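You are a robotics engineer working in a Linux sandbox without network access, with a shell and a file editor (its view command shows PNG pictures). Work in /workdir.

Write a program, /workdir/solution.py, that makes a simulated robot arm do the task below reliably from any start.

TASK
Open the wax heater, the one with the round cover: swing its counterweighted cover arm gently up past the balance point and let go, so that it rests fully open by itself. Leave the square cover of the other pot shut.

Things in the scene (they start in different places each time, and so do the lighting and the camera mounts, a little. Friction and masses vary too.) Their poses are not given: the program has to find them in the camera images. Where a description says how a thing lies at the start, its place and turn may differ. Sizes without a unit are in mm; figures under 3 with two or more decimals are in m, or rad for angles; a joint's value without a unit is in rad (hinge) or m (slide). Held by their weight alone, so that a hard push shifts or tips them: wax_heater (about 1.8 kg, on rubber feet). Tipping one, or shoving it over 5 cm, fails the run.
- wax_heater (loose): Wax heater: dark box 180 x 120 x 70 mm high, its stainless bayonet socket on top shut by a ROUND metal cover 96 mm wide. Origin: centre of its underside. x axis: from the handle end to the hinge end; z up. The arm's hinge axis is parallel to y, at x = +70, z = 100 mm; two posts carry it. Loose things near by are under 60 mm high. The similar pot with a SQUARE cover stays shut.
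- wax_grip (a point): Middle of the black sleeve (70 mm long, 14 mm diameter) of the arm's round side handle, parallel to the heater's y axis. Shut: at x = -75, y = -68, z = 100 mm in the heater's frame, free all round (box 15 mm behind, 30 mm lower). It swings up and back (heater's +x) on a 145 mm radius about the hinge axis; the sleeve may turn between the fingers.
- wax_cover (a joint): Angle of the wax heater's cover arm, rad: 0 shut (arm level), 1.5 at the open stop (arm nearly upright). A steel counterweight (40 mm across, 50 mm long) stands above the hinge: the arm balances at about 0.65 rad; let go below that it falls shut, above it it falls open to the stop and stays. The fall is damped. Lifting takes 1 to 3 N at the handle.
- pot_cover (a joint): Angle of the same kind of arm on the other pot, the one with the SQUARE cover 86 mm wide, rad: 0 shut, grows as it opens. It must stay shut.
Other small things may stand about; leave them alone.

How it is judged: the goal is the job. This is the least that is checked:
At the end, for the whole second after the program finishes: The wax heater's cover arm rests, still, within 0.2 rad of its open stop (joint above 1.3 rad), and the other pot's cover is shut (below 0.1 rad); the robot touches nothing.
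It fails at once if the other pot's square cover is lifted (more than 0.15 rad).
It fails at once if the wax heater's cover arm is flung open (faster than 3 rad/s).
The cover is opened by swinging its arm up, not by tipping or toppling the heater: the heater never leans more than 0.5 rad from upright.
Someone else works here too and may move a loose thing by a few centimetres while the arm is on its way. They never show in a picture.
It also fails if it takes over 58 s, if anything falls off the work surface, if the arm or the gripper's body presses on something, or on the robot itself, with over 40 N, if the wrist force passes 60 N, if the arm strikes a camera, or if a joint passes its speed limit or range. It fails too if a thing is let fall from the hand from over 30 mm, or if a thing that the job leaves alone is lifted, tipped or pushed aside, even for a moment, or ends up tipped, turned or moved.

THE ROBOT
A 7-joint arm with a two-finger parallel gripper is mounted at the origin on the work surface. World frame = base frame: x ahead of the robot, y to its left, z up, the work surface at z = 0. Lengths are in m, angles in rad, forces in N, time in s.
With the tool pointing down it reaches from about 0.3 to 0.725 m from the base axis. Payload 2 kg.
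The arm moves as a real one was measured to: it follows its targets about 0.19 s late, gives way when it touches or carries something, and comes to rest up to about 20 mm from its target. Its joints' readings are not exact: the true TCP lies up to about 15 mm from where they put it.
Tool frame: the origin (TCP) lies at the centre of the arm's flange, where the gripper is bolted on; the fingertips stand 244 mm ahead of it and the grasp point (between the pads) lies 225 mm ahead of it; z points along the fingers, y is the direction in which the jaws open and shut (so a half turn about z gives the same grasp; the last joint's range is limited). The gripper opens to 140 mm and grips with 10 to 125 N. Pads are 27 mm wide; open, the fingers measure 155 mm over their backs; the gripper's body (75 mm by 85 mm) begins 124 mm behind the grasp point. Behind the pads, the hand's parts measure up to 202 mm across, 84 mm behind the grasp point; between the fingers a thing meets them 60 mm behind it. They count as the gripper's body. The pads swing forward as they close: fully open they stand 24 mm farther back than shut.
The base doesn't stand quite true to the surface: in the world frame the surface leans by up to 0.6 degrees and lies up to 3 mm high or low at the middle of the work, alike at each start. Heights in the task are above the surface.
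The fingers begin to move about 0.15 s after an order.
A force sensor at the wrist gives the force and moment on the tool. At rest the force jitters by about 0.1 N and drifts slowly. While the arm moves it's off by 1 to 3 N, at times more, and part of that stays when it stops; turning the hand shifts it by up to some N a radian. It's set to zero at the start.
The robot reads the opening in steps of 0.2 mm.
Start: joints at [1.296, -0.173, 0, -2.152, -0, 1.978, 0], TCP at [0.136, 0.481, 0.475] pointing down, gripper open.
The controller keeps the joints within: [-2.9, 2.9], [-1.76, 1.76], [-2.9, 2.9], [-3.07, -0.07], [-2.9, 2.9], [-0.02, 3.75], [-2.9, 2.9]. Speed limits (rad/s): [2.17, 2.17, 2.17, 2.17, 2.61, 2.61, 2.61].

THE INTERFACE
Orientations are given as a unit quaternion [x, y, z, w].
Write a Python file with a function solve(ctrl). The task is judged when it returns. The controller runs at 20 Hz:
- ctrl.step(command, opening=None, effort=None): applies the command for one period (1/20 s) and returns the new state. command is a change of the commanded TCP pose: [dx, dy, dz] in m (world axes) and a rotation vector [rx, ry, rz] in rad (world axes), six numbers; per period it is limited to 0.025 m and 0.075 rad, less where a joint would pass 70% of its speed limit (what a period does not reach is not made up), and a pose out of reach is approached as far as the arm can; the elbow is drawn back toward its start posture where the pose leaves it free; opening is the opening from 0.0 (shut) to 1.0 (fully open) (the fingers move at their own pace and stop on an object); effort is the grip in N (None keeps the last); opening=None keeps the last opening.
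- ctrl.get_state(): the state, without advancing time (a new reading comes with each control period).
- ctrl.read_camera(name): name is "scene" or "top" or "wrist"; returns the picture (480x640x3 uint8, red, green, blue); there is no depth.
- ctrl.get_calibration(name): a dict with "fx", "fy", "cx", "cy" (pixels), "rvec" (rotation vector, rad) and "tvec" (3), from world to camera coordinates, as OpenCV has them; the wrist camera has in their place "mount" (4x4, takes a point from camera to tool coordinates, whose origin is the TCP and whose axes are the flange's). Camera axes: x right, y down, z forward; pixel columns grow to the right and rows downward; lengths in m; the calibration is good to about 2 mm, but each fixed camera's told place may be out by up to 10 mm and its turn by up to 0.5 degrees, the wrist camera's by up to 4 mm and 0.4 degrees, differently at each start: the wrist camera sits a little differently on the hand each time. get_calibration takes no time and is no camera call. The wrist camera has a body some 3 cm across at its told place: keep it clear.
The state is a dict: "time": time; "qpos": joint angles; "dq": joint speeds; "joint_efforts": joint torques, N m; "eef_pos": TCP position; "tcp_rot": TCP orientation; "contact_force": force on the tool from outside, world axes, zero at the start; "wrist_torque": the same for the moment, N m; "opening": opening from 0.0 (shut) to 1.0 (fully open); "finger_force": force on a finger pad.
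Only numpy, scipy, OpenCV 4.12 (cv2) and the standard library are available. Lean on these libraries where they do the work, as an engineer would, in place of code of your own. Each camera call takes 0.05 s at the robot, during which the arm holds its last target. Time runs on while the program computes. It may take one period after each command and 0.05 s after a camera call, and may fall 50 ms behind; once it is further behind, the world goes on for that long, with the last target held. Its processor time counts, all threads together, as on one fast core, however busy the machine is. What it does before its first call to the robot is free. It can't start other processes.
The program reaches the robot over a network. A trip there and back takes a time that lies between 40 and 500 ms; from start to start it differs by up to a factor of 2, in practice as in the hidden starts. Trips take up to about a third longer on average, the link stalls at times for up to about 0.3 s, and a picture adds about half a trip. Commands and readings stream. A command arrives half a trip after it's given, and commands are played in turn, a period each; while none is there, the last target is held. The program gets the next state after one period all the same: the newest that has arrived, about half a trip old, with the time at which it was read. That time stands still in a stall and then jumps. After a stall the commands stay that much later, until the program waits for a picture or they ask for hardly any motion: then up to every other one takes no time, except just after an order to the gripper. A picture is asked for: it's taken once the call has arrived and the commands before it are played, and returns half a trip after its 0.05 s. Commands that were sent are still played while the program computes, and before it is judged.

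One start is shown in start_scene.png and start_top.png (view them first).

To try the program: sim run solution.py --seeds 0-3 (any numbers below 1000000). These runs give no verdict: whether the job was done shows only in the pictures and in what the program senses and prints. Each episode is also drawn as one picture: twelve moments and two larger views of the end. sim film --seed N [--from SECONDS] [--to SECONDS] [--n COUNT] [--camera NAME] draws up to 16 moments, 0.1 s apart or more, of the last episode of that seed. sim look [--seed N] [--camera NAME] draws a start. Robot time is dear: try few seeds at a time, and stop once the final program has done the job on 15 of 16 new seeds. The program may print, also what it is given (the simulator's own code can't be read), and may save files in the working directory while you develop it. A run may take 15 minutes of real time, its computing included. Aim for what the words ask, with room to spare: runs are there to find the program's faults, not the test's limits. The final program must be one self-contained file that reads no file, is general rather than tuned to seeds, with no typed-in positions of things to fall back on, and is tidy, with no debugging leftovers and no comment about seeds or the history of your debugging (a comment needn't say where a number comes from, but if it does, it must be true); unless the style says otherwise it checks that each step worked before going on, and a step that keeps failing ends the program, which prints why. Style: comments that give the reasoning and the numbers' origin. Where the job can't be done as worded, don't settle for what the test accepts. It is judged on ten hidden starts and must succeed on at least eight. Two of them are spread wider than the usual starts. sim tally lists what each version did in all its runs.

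View /workdir/start_scene.png

View /workdir/start_top.png

```bash
cd /workdir; ls -la; sim --help; sim run --help; sim look --help; sim film --help; nproc; python3 -V
```

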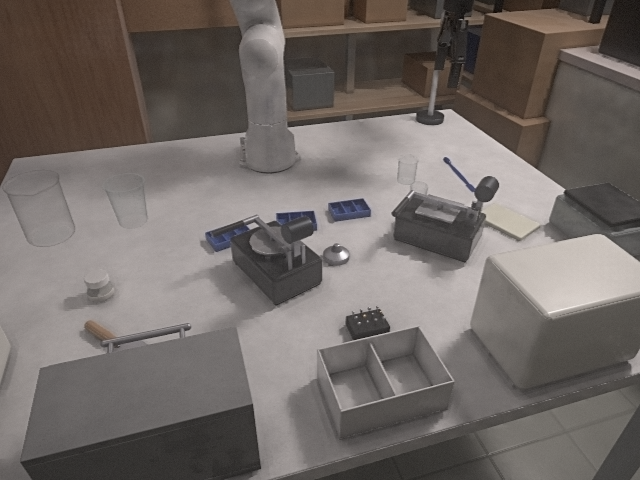

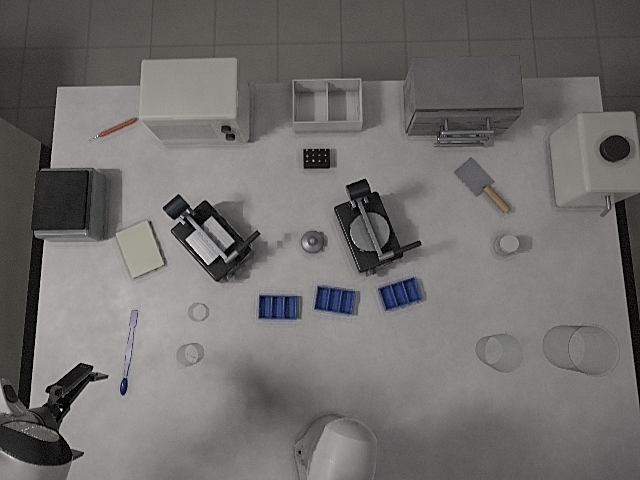

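```text
total 804
drwxr-xr-x  3 agent agent   4096 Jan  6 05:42 .
drwxr-xr-x 23 root  root    4096 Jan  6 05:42 ..
drwxr-xr-x  2 agent agent   4096 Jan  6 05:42 pics
-rw-r--r--  1 agent agent 385385 Jan  1  1970 start_scene.png
-rw-r--r--  1 agent agent 418347 Jan  1  1970 start_top.png
usage: sim [-h] {run,look,film,tally} ...

positional arguments:
  {run,look,film,tally}

options:
  -h, --help            show this help message and exit
usage: sim run [-h] [--seeds SEEDS] [--film] program

positional arguments:
  program

options:
  -h, --help     show this help message and exit
  --seeds SEEDS
  --film
usage: sim look [-h] [--seed SEED] [--camera CAMERA]

options:
  -h, --help       show this help message and exit
  --seed SEED
  --camera CAMERA
usage: sim film [-h] [--seed SEED] [--from START] [--to STOP] [--n N]
                [--camera CAMERA]

options:
  -h, --help       show this help message and exit
  --seed SEED
  --from START
  --to STOP
  --n N
  --camera CAMERA
4
Python 3.13.15
```

```bash
cd /workdir; for s in 0 1 2 3 4 5 6 7; do sim look --seed $s --camera top; done; sim look --seed 0 --camera wrist; sim look --seed 0; ls pics; python3 -c "import cv2,scipy,numpy;print(cv2.__version__,scipy.__version__,numpy.__version__)"; pip list 2>/dev/null
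```

```text
picture: /workdir/pics/look_1.png
picture: /workdir/pics/look_2.png
picture: /workdir/pics/look_3.png
picture: /workdir/pics/look_4.png
picture: /workdir/pics/look_5.png
picture: /workdir/pics/look_6.png
picture: /workdir/pics/look_7.png
picture: /workdir/pics/look_8.png
picture: /workdir/pics/look_9.png
picture: /workdir/pics/look_10.png
look_1.png
look_10.png
look_2.png
look_3.png
look_4.png
look_5.png
look_6.png
look_7.png
look_8.png
look_9.png
4.12.0 1.16.1 2.3.5
```

```bash
cd /workdir; python3 -c "
import cv2,numpy as np
I=[cv2.imread(f'pics/look_{i}.png') for i in range(1,11)]
print([i.shape for i in I])
cv2.imwrite('m.png',np.vstack([np.hstack(I[0:3]),np.hstack(I[3:6]),np.hstack(I[6:9])]))"
```

View /workdir/m.png

```text
[(480, 640, 3), (480, 640, 3), (480, 640, 3), (480, 640, 3), (480, 640, 3), (480, 640, 3), (480, 640, 3), (480, 640, 3), (480, 640, 3), (480, 640, 3)]
```

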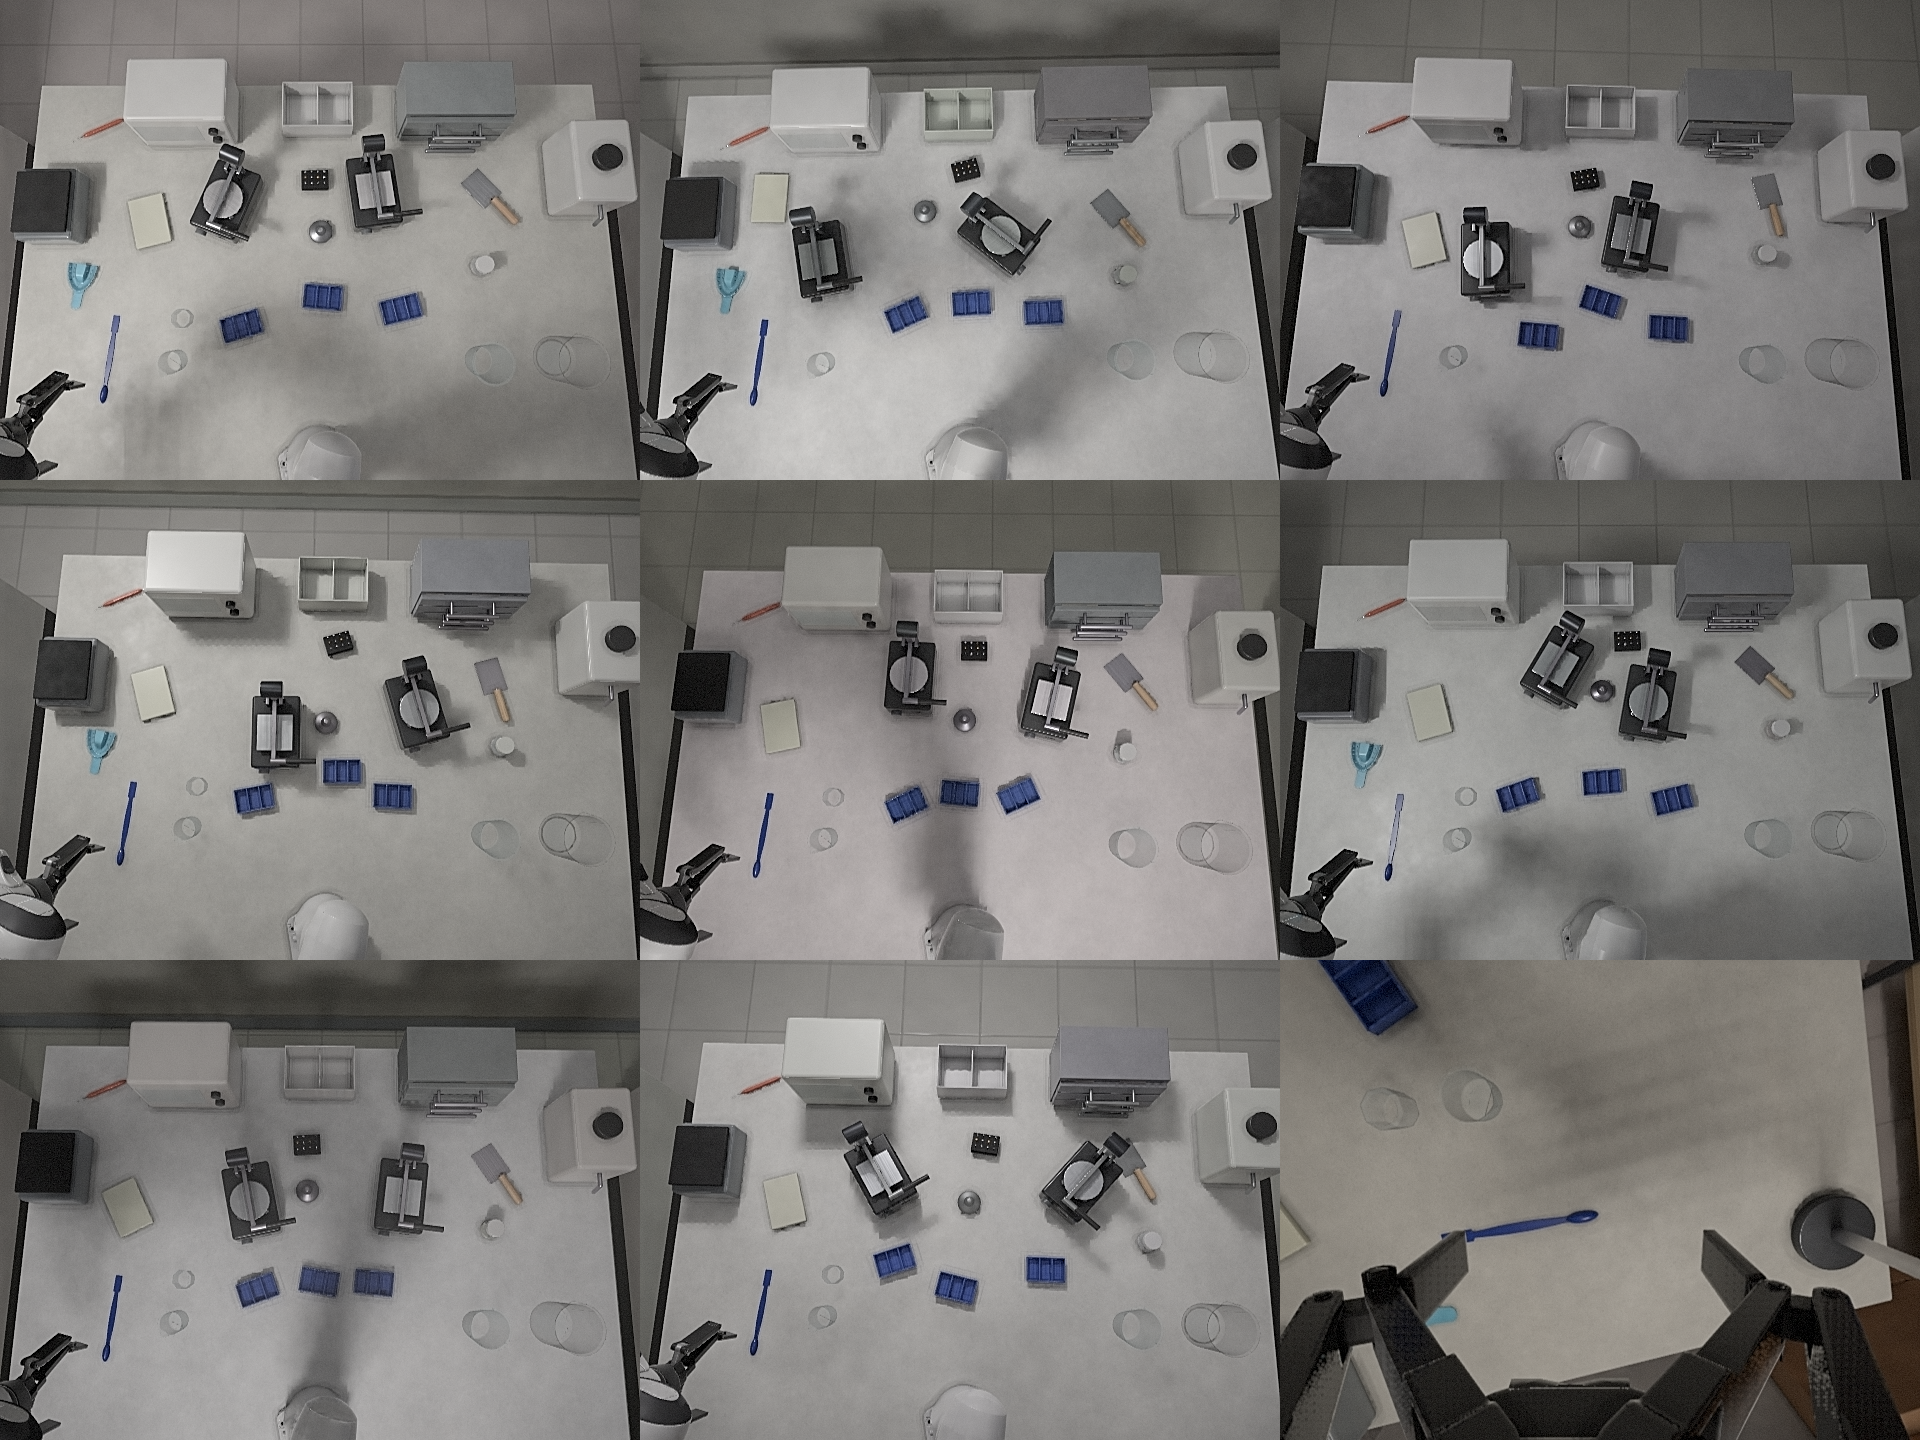

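```bash
cd /workdir; mkdir -p d; cat > probe.py <<'E'
import numpy as np, cv2, pickle, time
def solve(ctrl):
    out={}
    print(ctrl.get_state())
    for n in ("top","scene","wrist"):
        c=ctrl.get_calibration(n); print(n,c)
        out[n]=(ctrl.read_camera(n),c); print(ctrl.get_state()['time'])
    out['s']=ctrl.get_state()
    pickle.dump(out,open(f'/workdir/d/p{int(time.time()*1000)}.pkl','wb'))
E
sim run probe.py --seeds 0; ls d
python3 -c "
import cv2,numpy as np
a=cv2.imread('start_top.png')[160:300,150:440];b=cv2.imread('start_scene.png')[165:315,215:505]
cv2.imwrite('m.png',cv2.resize(np.vstack([a,b]),None,fx=4,fy=4,interpolation=cv2.INTER_CUBIC))"
```

View /workdir/m.png

```text
seed 0: ran (2.53 s)
  peaks (forces smoothed over 0.04 s; joint_speed as a share of its limit): {'wrist_N': 0.04, 'joint_speed': 0.0}
  printed:
    {'time': 0.0, 'qpos': array([ 1.29599219e+00, -1.70555010e-01,  1.49159887e-05, -2.15257724e+00,
           -1.54480017e-07,  1.97839791e+00,  1.45873125e-05]), 'dq': array([-3.69110375e-03, -1.68002709e-03, -3.03258908e-03, -1.94111906e-05,
            1.89526446e-03,  5.72973169e-03,  3.43528166e-04]), 'joint_efforts': array([  0.07809478, -26.15133384,  -0.06703435,  24.21608816,
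             0.65291229,   2.63953307,  -0.027632  ]), 'eef_pos': array([0.13573822, 0.48147683, 0.473258  ]), 'tcp_rot': array([ 0.79729358,  0.60358899, -0.001444  ,  0.00109489]), 'contact_force': array([0., 0., 0.]), 'wrist_torque': array([-0.00152784, -0.00098826, -0.00229811]), 'finger_force': 0.0, 'opening': 0.9999428571428571}
    top {'fx': 479.34727961782664, 'fy': 479.34727961782664, 'cx': 322.5275841972965, 'cy': 234.2180874652615, 'rvec': array([ 2.11827346, -2.13872366,  0.20276894]), 'tvec': array([-0.00632983,  0.53197056,  1.13081324])}
    0.2667
    scene {'fx': 481.1950810232032, 'fy': 481.1950810232032, 'cx': 319.7641187085339, 'cy': 234.56102628629958, 'rvec': array([ 1.87158917,  1.36200718, -0.66682348]), 'tvec': array([-0.16206707, -0.22886516,  1.44664328])}
    0.7
    wrist {'fx': 351.16258094705614, 'fy': 351.16258094705614, 'cx': 317.4181886421876, 'cy': 240.03591251578928, 'mount': array([[-5.62346016e-05,  9.75357857e-01,  2.20628757e-01,
            -7.45063278e-02],
           [-9.99999899e-01, -1.53265958e-04,  4.22676361e-04,
            -8.60592329e-03],
           [ 4.46075587e-04, -2.20628710e-01,  9.75357767e-01,
             1.91039503e-02],
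           [ 0.00000000e+00,  0.00000000e+00,  0.00000000e+00,
             1.00000000e+00]])}
    1.0917
1 run
p1799214215869.pkl
```

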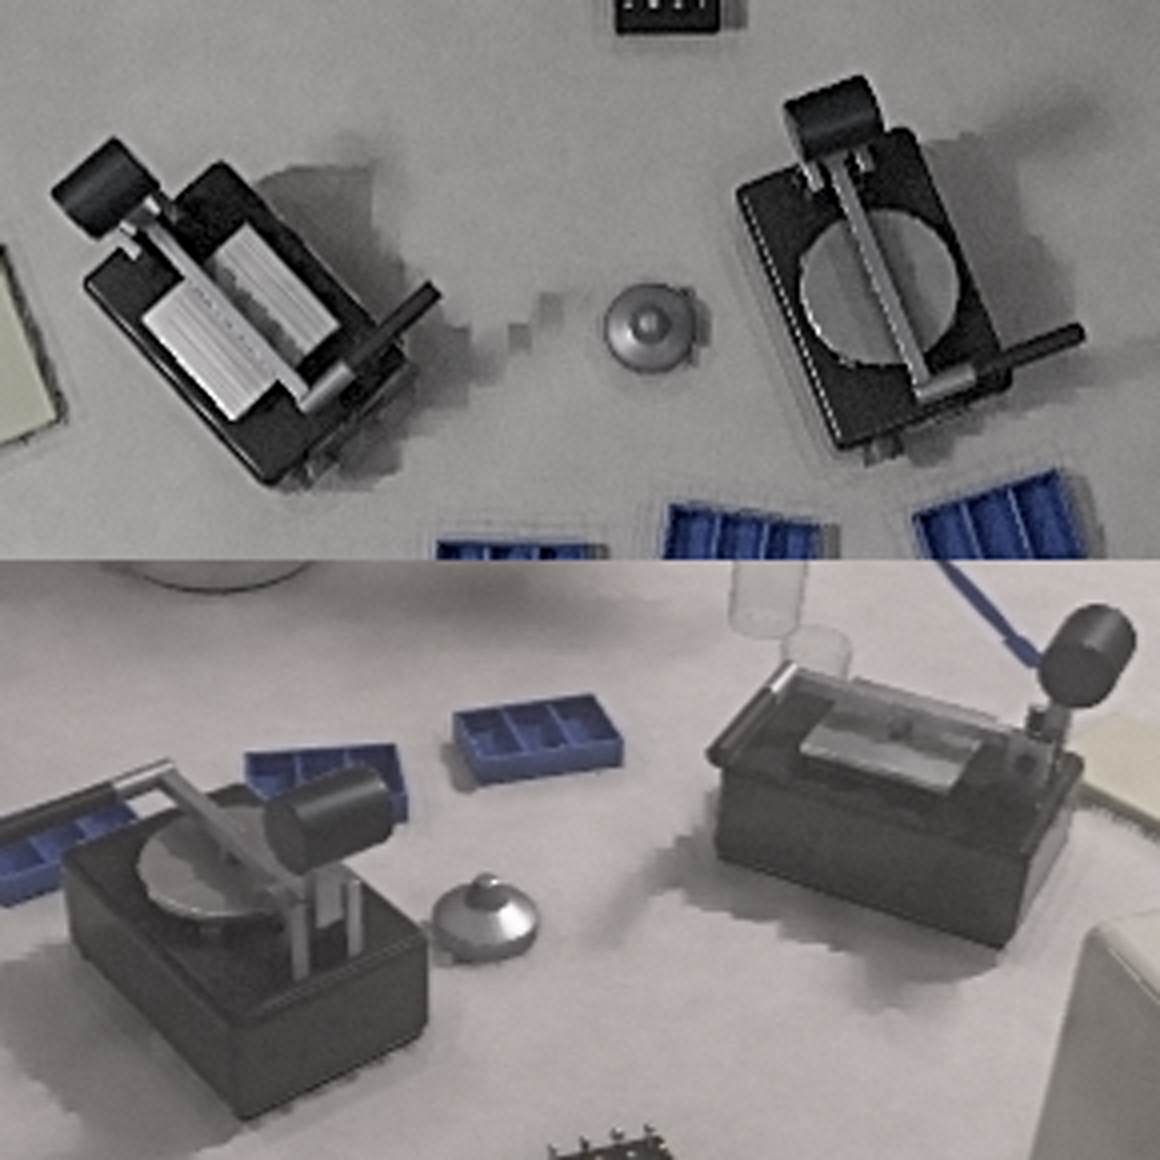

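```bash
cd /workdir; cat > t.py <<'E'
import pickle,glob,cv2,numpy as np
d=pickle.load(open(glob.glob('d/p*.pkl')[0],'rb'))
for n in('top','scene'):
    c=d[n][1];R=cv2.Rodrigues(c['rvec'])[0];print(n,-R.T@c['tvec'])
c=d['top'][1];R=cv2.Rodrigues(c['rvec'])[0];C=-R.T@c['tvec']
def bp(u,v,z):
    r=R.T@[(u-c['cx'])/c['fx'],(v-c['cy'])/c['fy'],1];return C+r*(z-C[2])/r[2]
for p in[(222,200),(231,157),(377,188),(373,143),(230,60),(480,360)]:print(p,bp(*p,.08))
E
python3 t.py
cat > probe.py <<'E'
import numpy as np, cv2, pickle, time
from scipy.spatial.transform import Rotation as Rot
def solve(ctrl):
    log=[];pics=[]
    s=ctrl.get_state();cmd=s['eef_pos'].copy()
    def step(d,o=None):
        nonlocal cmd
        s=ctrl.step(d,o);cmd=cmd+d[:3];log.append((cmd.copy(),s));return s
    def mv(dp,dyaw,T,o=None):
        n=int(T*20);u=np.linspace(0,1,n+1);u=u*u*(3-2*u)
        for k in np.diff(u):step(np.r_[np.array(dp)*k,0,0,dyaw*k],o)
        for k in range(24):s=step(np.zeros(6))
        print(round(s['time'],2),'err',np.round((s['eef_pos']-cmd)*1e3,1),Rot.from_quat(s['tcp_rot']).as_euler('xyz',degrees=True).round(2),s['contact_force'].round(1),s['qpos'].round(2),s['opening'])
    def pic():
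        pics.append((ctrl.read_camera('wrist'),ctrl.get_state()))
    top=ctrl.read_camera('top')
    ps=-.42;g=np.array([.615,.205])+Rot.from_euler('z',ps).apply([-.075,-.08,0])[:2]
    pic()
    mv(np.r_[g,.48]-cmd,ps-np.pi/2-1.296,4);pic()
    mv([0,0,-.08],0,1.5,.5);pic()
    mv([0,0,-.03],0,1,.3);pic()
    mv([.003,0,0],0,.5);mv([.003,0,0],0,.5);mv([-.003,0,0],0,.5);mv([0,.005,0],0,.5,0.);pic()
    mv([0,0,.11],0,1.5,.5)
    ps2=.12;g=np.array([.64,-.12])+Rot.from_euler('z',ps2).apply([-.075,-.08,0])[:2]
    mv(np.r_[g,.48]-cmd,ps2-ps,2.5);pic()
    mv([0,0,-.08],0,1.5);pic()
    pickle.dump(dict(log=log,pics=pics,top=top,ct=ctrl.get_calibration('top'),cw=ctrl.get_calibration('wrist')),open('/workdir/d/probe2.pkl','wb'))
E
```

```text
top [ 0.31706461 -0.00239053  1.2088158 ]
scene [ 1.27256356 -0.24554195  0.70122244]
(222, 200) [0.61268064 0.23162068 0.08      ]
(231, 157) [0.72179778 0.21251756 0.08      ]
(377, 188) [ 0.63961672 -0.14528696  0.08      ]
(373, 143) [ 0.75543249 -0.13891658  0.08      ]
(230, 60) [0.98267367 0.22149227 0.08      ]
(480, 360) [ 0.23014948 -0.36856204  0.08      ]
```

```bash
cd /workdir; sed -i 's/\[.615,.205\]/[.607,.225]/; s/\[.64,-.12\]/[.637,-.145]/' probe.py; sim run probe.py --seeds 0; python3 -c "
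import cv2,numpy as np,pickle
d=pickle.load(open('d/probe2.pkl','rb'))
I=[p[0][...,::-1] for p in d['pics'][1:]]
cv2.imwrite('m.png',np.vstack([np.hstack(I[0:3]),np.hstack(I[3:6])]))"
```

View /workdir/m.png

```text
seed 0: ran (31.09 s)
  peaks (forces smoothed over 0.04 s; joint_speed as a share of its limit): {'wrist_N': 1.7, 'joint_speed': 0.33}
  printed:
    5.91 err [-4.1 -2.4 -5. ] [-1.7942e+02  1.2000e-01 -1.1265e+02] [-1.6 -5.  -0.1] [ 0.48 -0.08 -0.13 -2.05 -0.02  1.98  2.32] 0.9999428571428571
    9.04 err [ 0.1 -0.8 -0.4] [ 179.67   -1.28 -112.76] [-1.6 -5.   0.4] [ 0.41  0.01 -0.06 -2.14 -0.01  2.13  2.32] 0.49997142857142857
    11.67 err [-0.  -0.8 -0.1] [ 179.67   -1.26 -112.78] [-1.7 -5.   0.1] [ 0.39  0.04 -0.04 -2.18 -0.01  2.2   2.32] 0.29965714285714284
    13.81 err [-2.5 -1.5 -0.2] [ 179.72   -1.19 -112.87] [-1.6 -4.9  0.1] [ 0.38  0.04 -0.04 -2.18 -0.01  2.2   2.32] 0.29965714285714284
    15.5 err [-4.8 -2.2 -1.2] [ 179.74   -1.16 -112.97] [-1.4 -5.2 -0.1] [ 0.37  0.05 -0.03 -2.18 -0.01  2.21  2.32] 0.29965714285714284
    17.2 err [-2.1 -1.4 -1.2] [ 179.73   -1.16 -112.87] [-1.5 -5.1  0.1] [ 0.37  0.05 -0.03 -2.18 -0.01  2.21  2.32] 0.29965714285714284
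    18.9 err [-3.4 -2.7 -1.3] [ 179.72   -1.14 -112.6 ] [-1.2 -5.1 -0. ] [ 0.37  0.05 -0.02 -2.18 -0.01  2.21  2.32] 0.0
    22.03 err [ 2.  -1.2 -8.4] [-179.34   -0.25 -112.75] [-1.3 -4.6  0.1] [ 0.37 -0.04 -0.02 -2.01 -0.01  1.98  2.32] 0.49997142857142857
    25.73 err [-2.9  2.7 -4.6] [-179.62   -0.88  -83.86] [-0.2 -5.2  0.4] [-0.18  0.17 -0.22 -1.74  0.03  1.92  1.06] 0.49997142857142857
    29.04 err [ 1.   1.  -0.5] [179.33   0.61 -83.72] [ 0.1 -4.9  0. ] [-0.3   0.24 -0.09 -1.83  0.03  2.06  1.06] 0.49997142857142857
seed 0 drawn, picture: /workdir/pics/film_2_0.png
1 run
```

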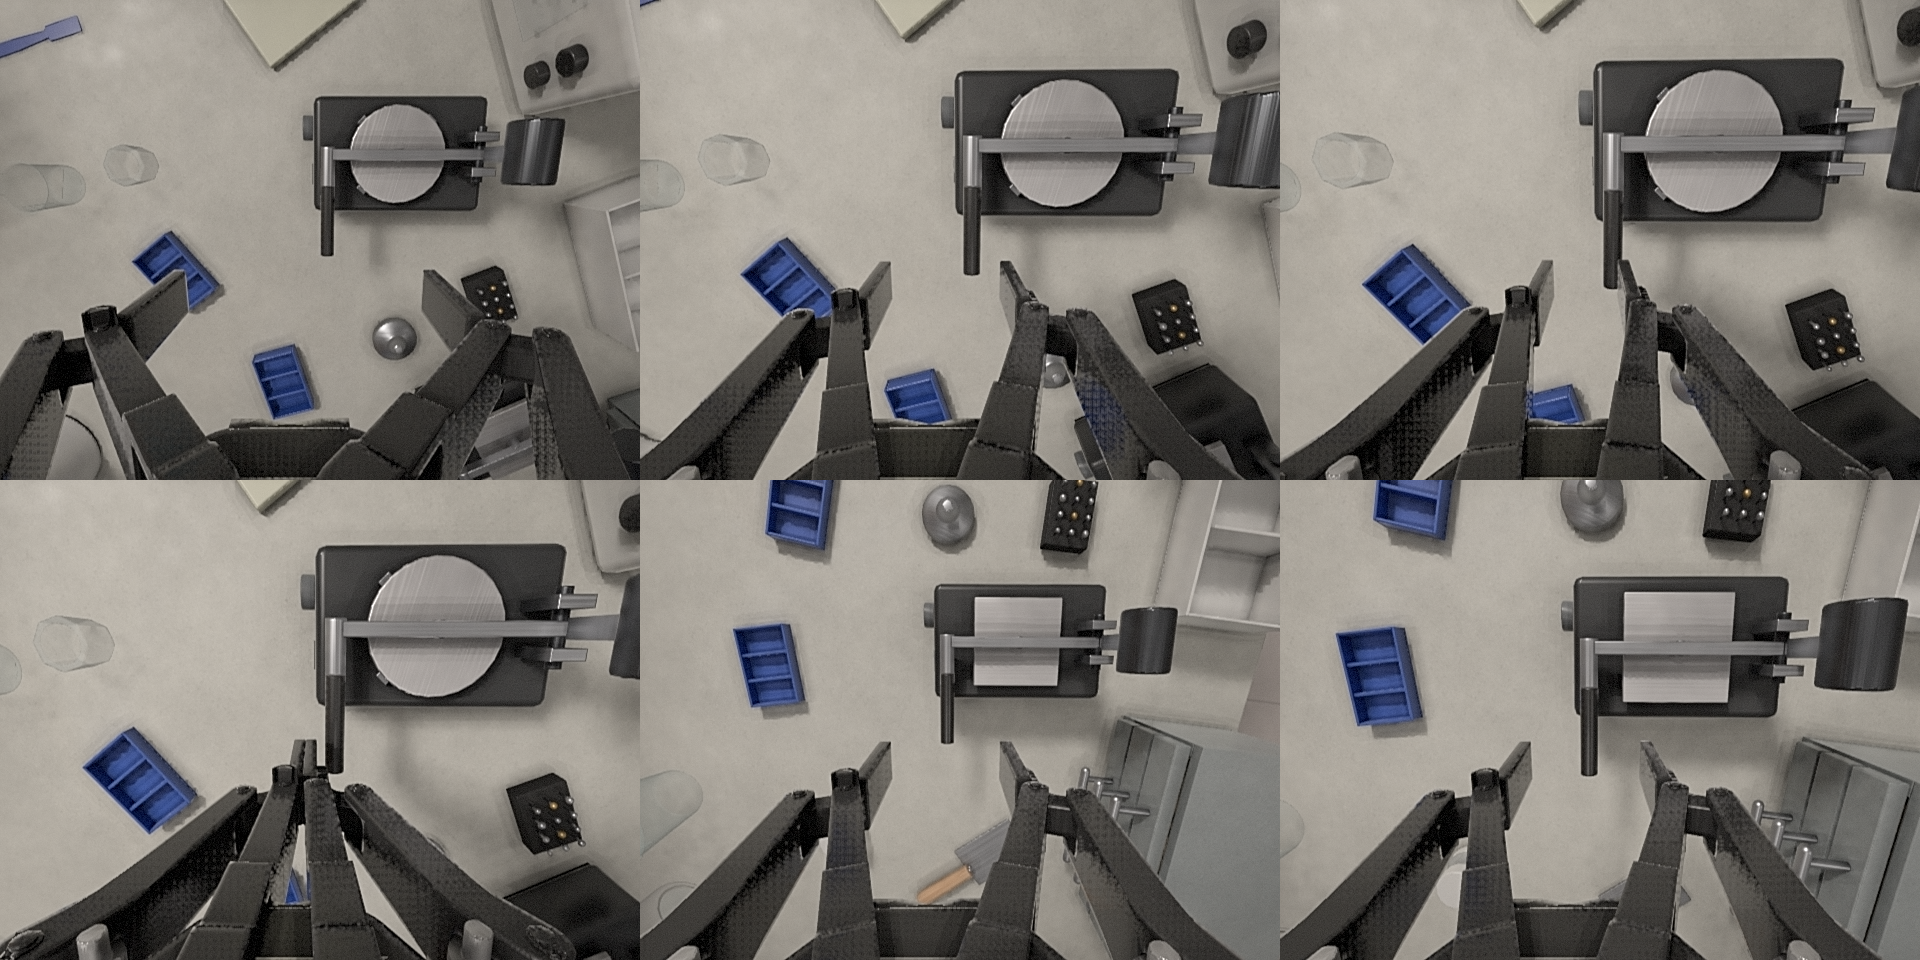

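```bash
cd /workdir; cat > t.py <<'E'
import pickle,cv2,numpy as np
from scipy.spatial.transform import Rotation as Rot
from scipy.optimize import least_squares
d=pickle.load(open('d/probe2.pkl','rb'));cw=d['cw']
im=d['pics'][3][0][...,::-1]
a=cv2.resize(im[40:340,220:640],None,fx=4,fy=4,interpolation=cv2.INTER_CUBIC)
M=np.linalg.inv(cw['mount'])
def pr(p):
    q=M[:3,:3]@p+M[:3,3];return np.array([cw['fx']*q[0]/q[2]+cw['cx'],cw['fy']*q[1]/q[2]+cw['cy']])
for x in(-.0135,.0135):
  for y in(-.021,.021):
    u=pr([x,y,.242]);print(u);cv2.circle(a,tuple(((u+.5-[220,40])*4).astype(int)),3,(0,0,255),-1)
cv2.imwrite('m.png',a)
for c,s in d['log'][::4]:
    if s['time']<12 or 18<s['time']<23:print(round(s['time'],2),(c*1e3).round(),((s['eef_pos']-c)*1e3).round(1),s['contact_force'].round(1),round(s['opening'],2))
E
python3 t.py
```

View /workdir/m.png

```text
[336.41708917 255.74548136]
[272.53350629 255.73448247]
[335.93692853 294.40084939]
[273.66022522 294.38722964]
0.74 [136. 481. 473.] [-0.2  0.1 -0. ] [ 0.1  0.  -0.1] 1.0
0.94 [140. 478. 473.] [-4.2  3.4 -0.1] [-0.1 -0.3  0.1] 1.0
1.15 [149. 471. 473.] [-13.   10.5  -0.2] [ 0.1 -0.  -0. ] 1.0
1.34 [162. 460. 474.] [-24.7  20.7  -0.6] [-0.4  0.1 -0.1] 1.0
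1.56 [179. 447. 474.] [-33.3  31.2  -2.6] [-0.8  0.4 -0.1] 1.0
1.73 [199. 430. 474.] [-41.8  42.2  -4.8] [ 0.4  0.7 -0.5] 1.0
1.96 [222. 412. 475.] [-45.4  47.6  -5.3] [ 0.8 -0.3 -0.3] 1.0
2.15 [246. 392. 475.] [-51.2  52.5  -4.8] [ 0.3  0.4 -0.5] 1.0
2.34 [273. 371. 476.] [-56.   56.3  -4.6] [ 1.5 -0.1 -0.4] 1.0
2.56 [300. 349. 476.] [-56.6  56.6  -4.6] [ 1.5 -1.   0.2] 1.0
2.76 [328. 326. 477.] [-57.9  57.3  -4.6] [ 2.5 -0.7 -0.9] 1.0
2.96 [355. 304. 477.] [-58.1  56.9  -4.7] [ 1.6 -2.2  0.3] 1.0
3.16 [382. 282. 478.] [-58.   54.6  -5.2] [ 1.6 -2.9 -0.6] 1.0
3.36 [408. 262. 478.] [-58.9  49.7  -5.8] [ 1.4 -4.4 -0.6] 1.0
3.56 [432. 242. 479.] [-60.4  43.1  -5.4] [ 1.6 -5.3 -0.6] 1.0
3.75 [453. 225. 479.] [-59.8  38.8  -3.8] [ 0.7 -4.5 -0.5] 1.0
3.94 [472. 210. 479.] [-55.7  35.   -3.9] [ 0.  -4.4 -0.9] 1.0
4.16 [487. 198. 480.] [-46.7  28.4  -4.4] [ 0.1 -6.1 -0.4] 1.0
4.36 [498. 189. 480.] [-38.2  22.1  -4.6] [-0.7 -5.2 -0.8] 1.0
4.56 [504. 184. 480.] [-28.3  14.8  -4.7] [-0.4 -4.4 -0.6] 1.0
4.73 [506. 183. 480.] [-18.5   7.7  -4.8] [-0.8 -5.4  0.1] 1.0
4.96 [506. 183. 480.] [-8.6  0.5 -5. ] [-1.4 -5.  -0.2] 1.0
5.15 [506. 183. 480.] [-4.7 -2.2 -5.2] [-1.9 -5.3 -0.3] 1.0
5.34 [506. 183. 480.] [-4.  -2.7 -5.2] [-1.6 -5.2  0.1] 1.0
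5.56 [506. 183. 480.] [-4.1 -2.4 -5. ] [-1.5 -5.1  0.1] 1.0
5.76 [506. 183. 480.] [-4.1 -2.4 -5. ] [-1.5 -5.2 -0. ] 1.0
6.38 [506. 183. 480.] [-4.1 -2.4 -4.6] [-1.3 -4.9 -0.3] 1.0
6.6 [506. 183. 474.] [-4.1 -2.5  1.1] [-1.4 -5.1 -0. ] 1.0
6.79 [506. 183. 463.] [-4.1 -2.4 12.3] [-1.3 -4.9 -0.2] 0.92
6.97 [506. 183. 448.] [-3.6 -2.2 25.1] [-1.7 -5.   0.1] 0.6
7.18 [506. 183. 432.] [-1.9 -1.6 33.7] [-1.6 -4.6  0.6] 0.5
7.4 [506. 183. 417.] [-0.2 -0.9 34.5] [-1.3 -5.   0.7] 0.5
7.58 [506. 183. 406.] [ 0.3 -0.7 30.6] [-0.8 -4.9 -0.2] 0.5
7.79 [506. 183. 400.] [ 0.3 -0.7 20.2] [-1.2 -4.5 -0. ] 0.5
7.99 [506. 183. 400.] [ 0.1 -0.7  8.5] [-1.8 -5.4 -0.1] 0.5
8.19 [506. 183. 400.] [ 0.  -0.8  1. ] [-1.4 -4.8  0.1] 0.5
8.4 [506. 183. 400.] [ 0.  -0.8 -0.4] [-1.6 -5.2  0.3] 0.5
8.59 [506. 183. 400.] [ 0.1 -0.8 -0.4] [-1.6 -5.1  0.4] 0.5
8.79 [506. 183. 400.] [ 0.1 -0.8 -0.4] [-1.6 -5.1  0.3] 0.5
8.99 [506. 183. 400.] [ 0.1 -0.8 -0.4] [-1.6 -5.   0.5] 0.5
9.61 [506. 183. 398.] [ 0.1 -0.8  1.5] [-1.5 -5.2  0.4] 0.5
9.82 [506. 183. 392.] [ 0.1 -0.8  8.1] [-1.5 -5.2  0.3] 0.5
10.03 [506. 183. 383.] [-0.  -0.8 16.3] [-1.8 -5.   0.2] 0.3
10.22 [506. 183. 375.] [-0.4 -0.9 19.7] [-1.7 -5.1  0.3] 0.3
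10.4 [506. 183. 370.] [-0.4 -0.9 16.2] [-1.6 -4.7  0.3] 0.3
10.62 [506. 183. 370.] [-0.3 -0.8  7. ] [-1.3 -5.2  0.2] 0.3
10.82 [506. 183. 370.] [-0.1 -0.8  1.1] [-1.6 -5.2  0.1] 0.3
11.03 [506. 183. 370.] [-0.  -0.8 -0.1] [-1.5 -4.8  0.3] 0.3
11.22 [506. 183. 370.] [-0.  -0.8 -0.1] [-1.5 -4.9  0.2] 0.3
11.42 [506. 183. 370.] [-0.  -0.8 -0.1] [-1.6 -5.1  0.1] 0.3
11.62 [506. 183. 370.] [-0.  -0.7 -0.1] [-1.7 -4.9 -0.1] 0.3
18.05 [509. 188. 370.] [-3.2 -3.2 -1.2] [-1.2 -4.9  0.3] 0.0
18.25 [509. 188. 370.] [-3.4 -2.7 -1.2] [-1.3 -5.1  0.3] 0.0
18.45 [509. 188. 370.] [-3.4 -2.7 -1.2] [-1.3 -5.1  0.1] 0.0
18.65 [509. 188. 370.] [-3.4 -2.7 -1.2] [-1.1 -5.  -0. ] 0.0
18.85 [509. 188. 370.] [-3.4 -2.7 -1.2] [-1.2 -5.1  0.2] 0.0
19.48 [509. 188. 373.] [-3.4 -2.7 -4.3] [-1.2 -5.1 -0.1] 0.0
19.68 [509. 188. 385.] [ -3.4  -2.7 -16.4] [-1.2 -5.2  0. ] 0.0
19.88 [509. 188. 404.] [ -3.3  -2.7 -34.6] [-1.5 -5.  -0.2] 0.28
20.09 [509. 188. 425.] [ -0.6  -1.6 -51. ] [-1.  -4.9 -0.7] 0.5
20.29 [509. 188. 446.] [  2.   -0.7 -58.3] [-1.3 -5.  -0.5] 0.5
20.48 [509. 188. 465.] [  2.3  -0.7 -55.3] [-1.4 -5.1 -0.3] 0.5
20.67 [509. 188. 477.] [  1.9  -1.  -46. ] [-1.2 -4.8 -0.5] 0.5
20.88 [509. 188. 480.] [  1.7  -1.3 -27.5] [-1.5 -5.1 -0. ] 0.5
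21.07 [509. 188. 480.] [  1.8  -1.3 -14.1] [-1.1 -5.1  0.2] 0.5
21.26 [509. 188. 480.] [ 2.  -1.2 -8.6] [-1.3 -5.   0.5] 0.5
21.47 [509. 188. 480.] [ 2.  -1.2 -8.3] [-1.6 -4.8 -0. ] 0.5
21.68 [509. 188. 480.] [ 2.  -1.2 -8.4] [-1.4 -4.7 -0.2] 0.5
21.88 [509. 188. 480.] [ 2.  -1.2 -8.4] [-1.5 -4.7  0.3] 0.5
22.06 [509. 187. 480.] [ 1.9 -0.7 -8.4] [-1.4 -4.6  0.1] 0.5
22.28 [511. 176. 480.] [ 0.2 10.6 -8.4] [-1.3 -4.7 -0. ] 0.5
22.48 [514. 152. 480.] [-3.5 34.8 -8.4] [-1.4 -4.8  0.1] 0.5
22.69 [519. 117. 480.] [-7.3 65.3 -8.5] [-1.8 -4.3  0.1] 0.5
22.88 [526.  75. 480.] [-8.4 90.4 -7.9] [-1.3 -3.4 -0.1] 0.5
```

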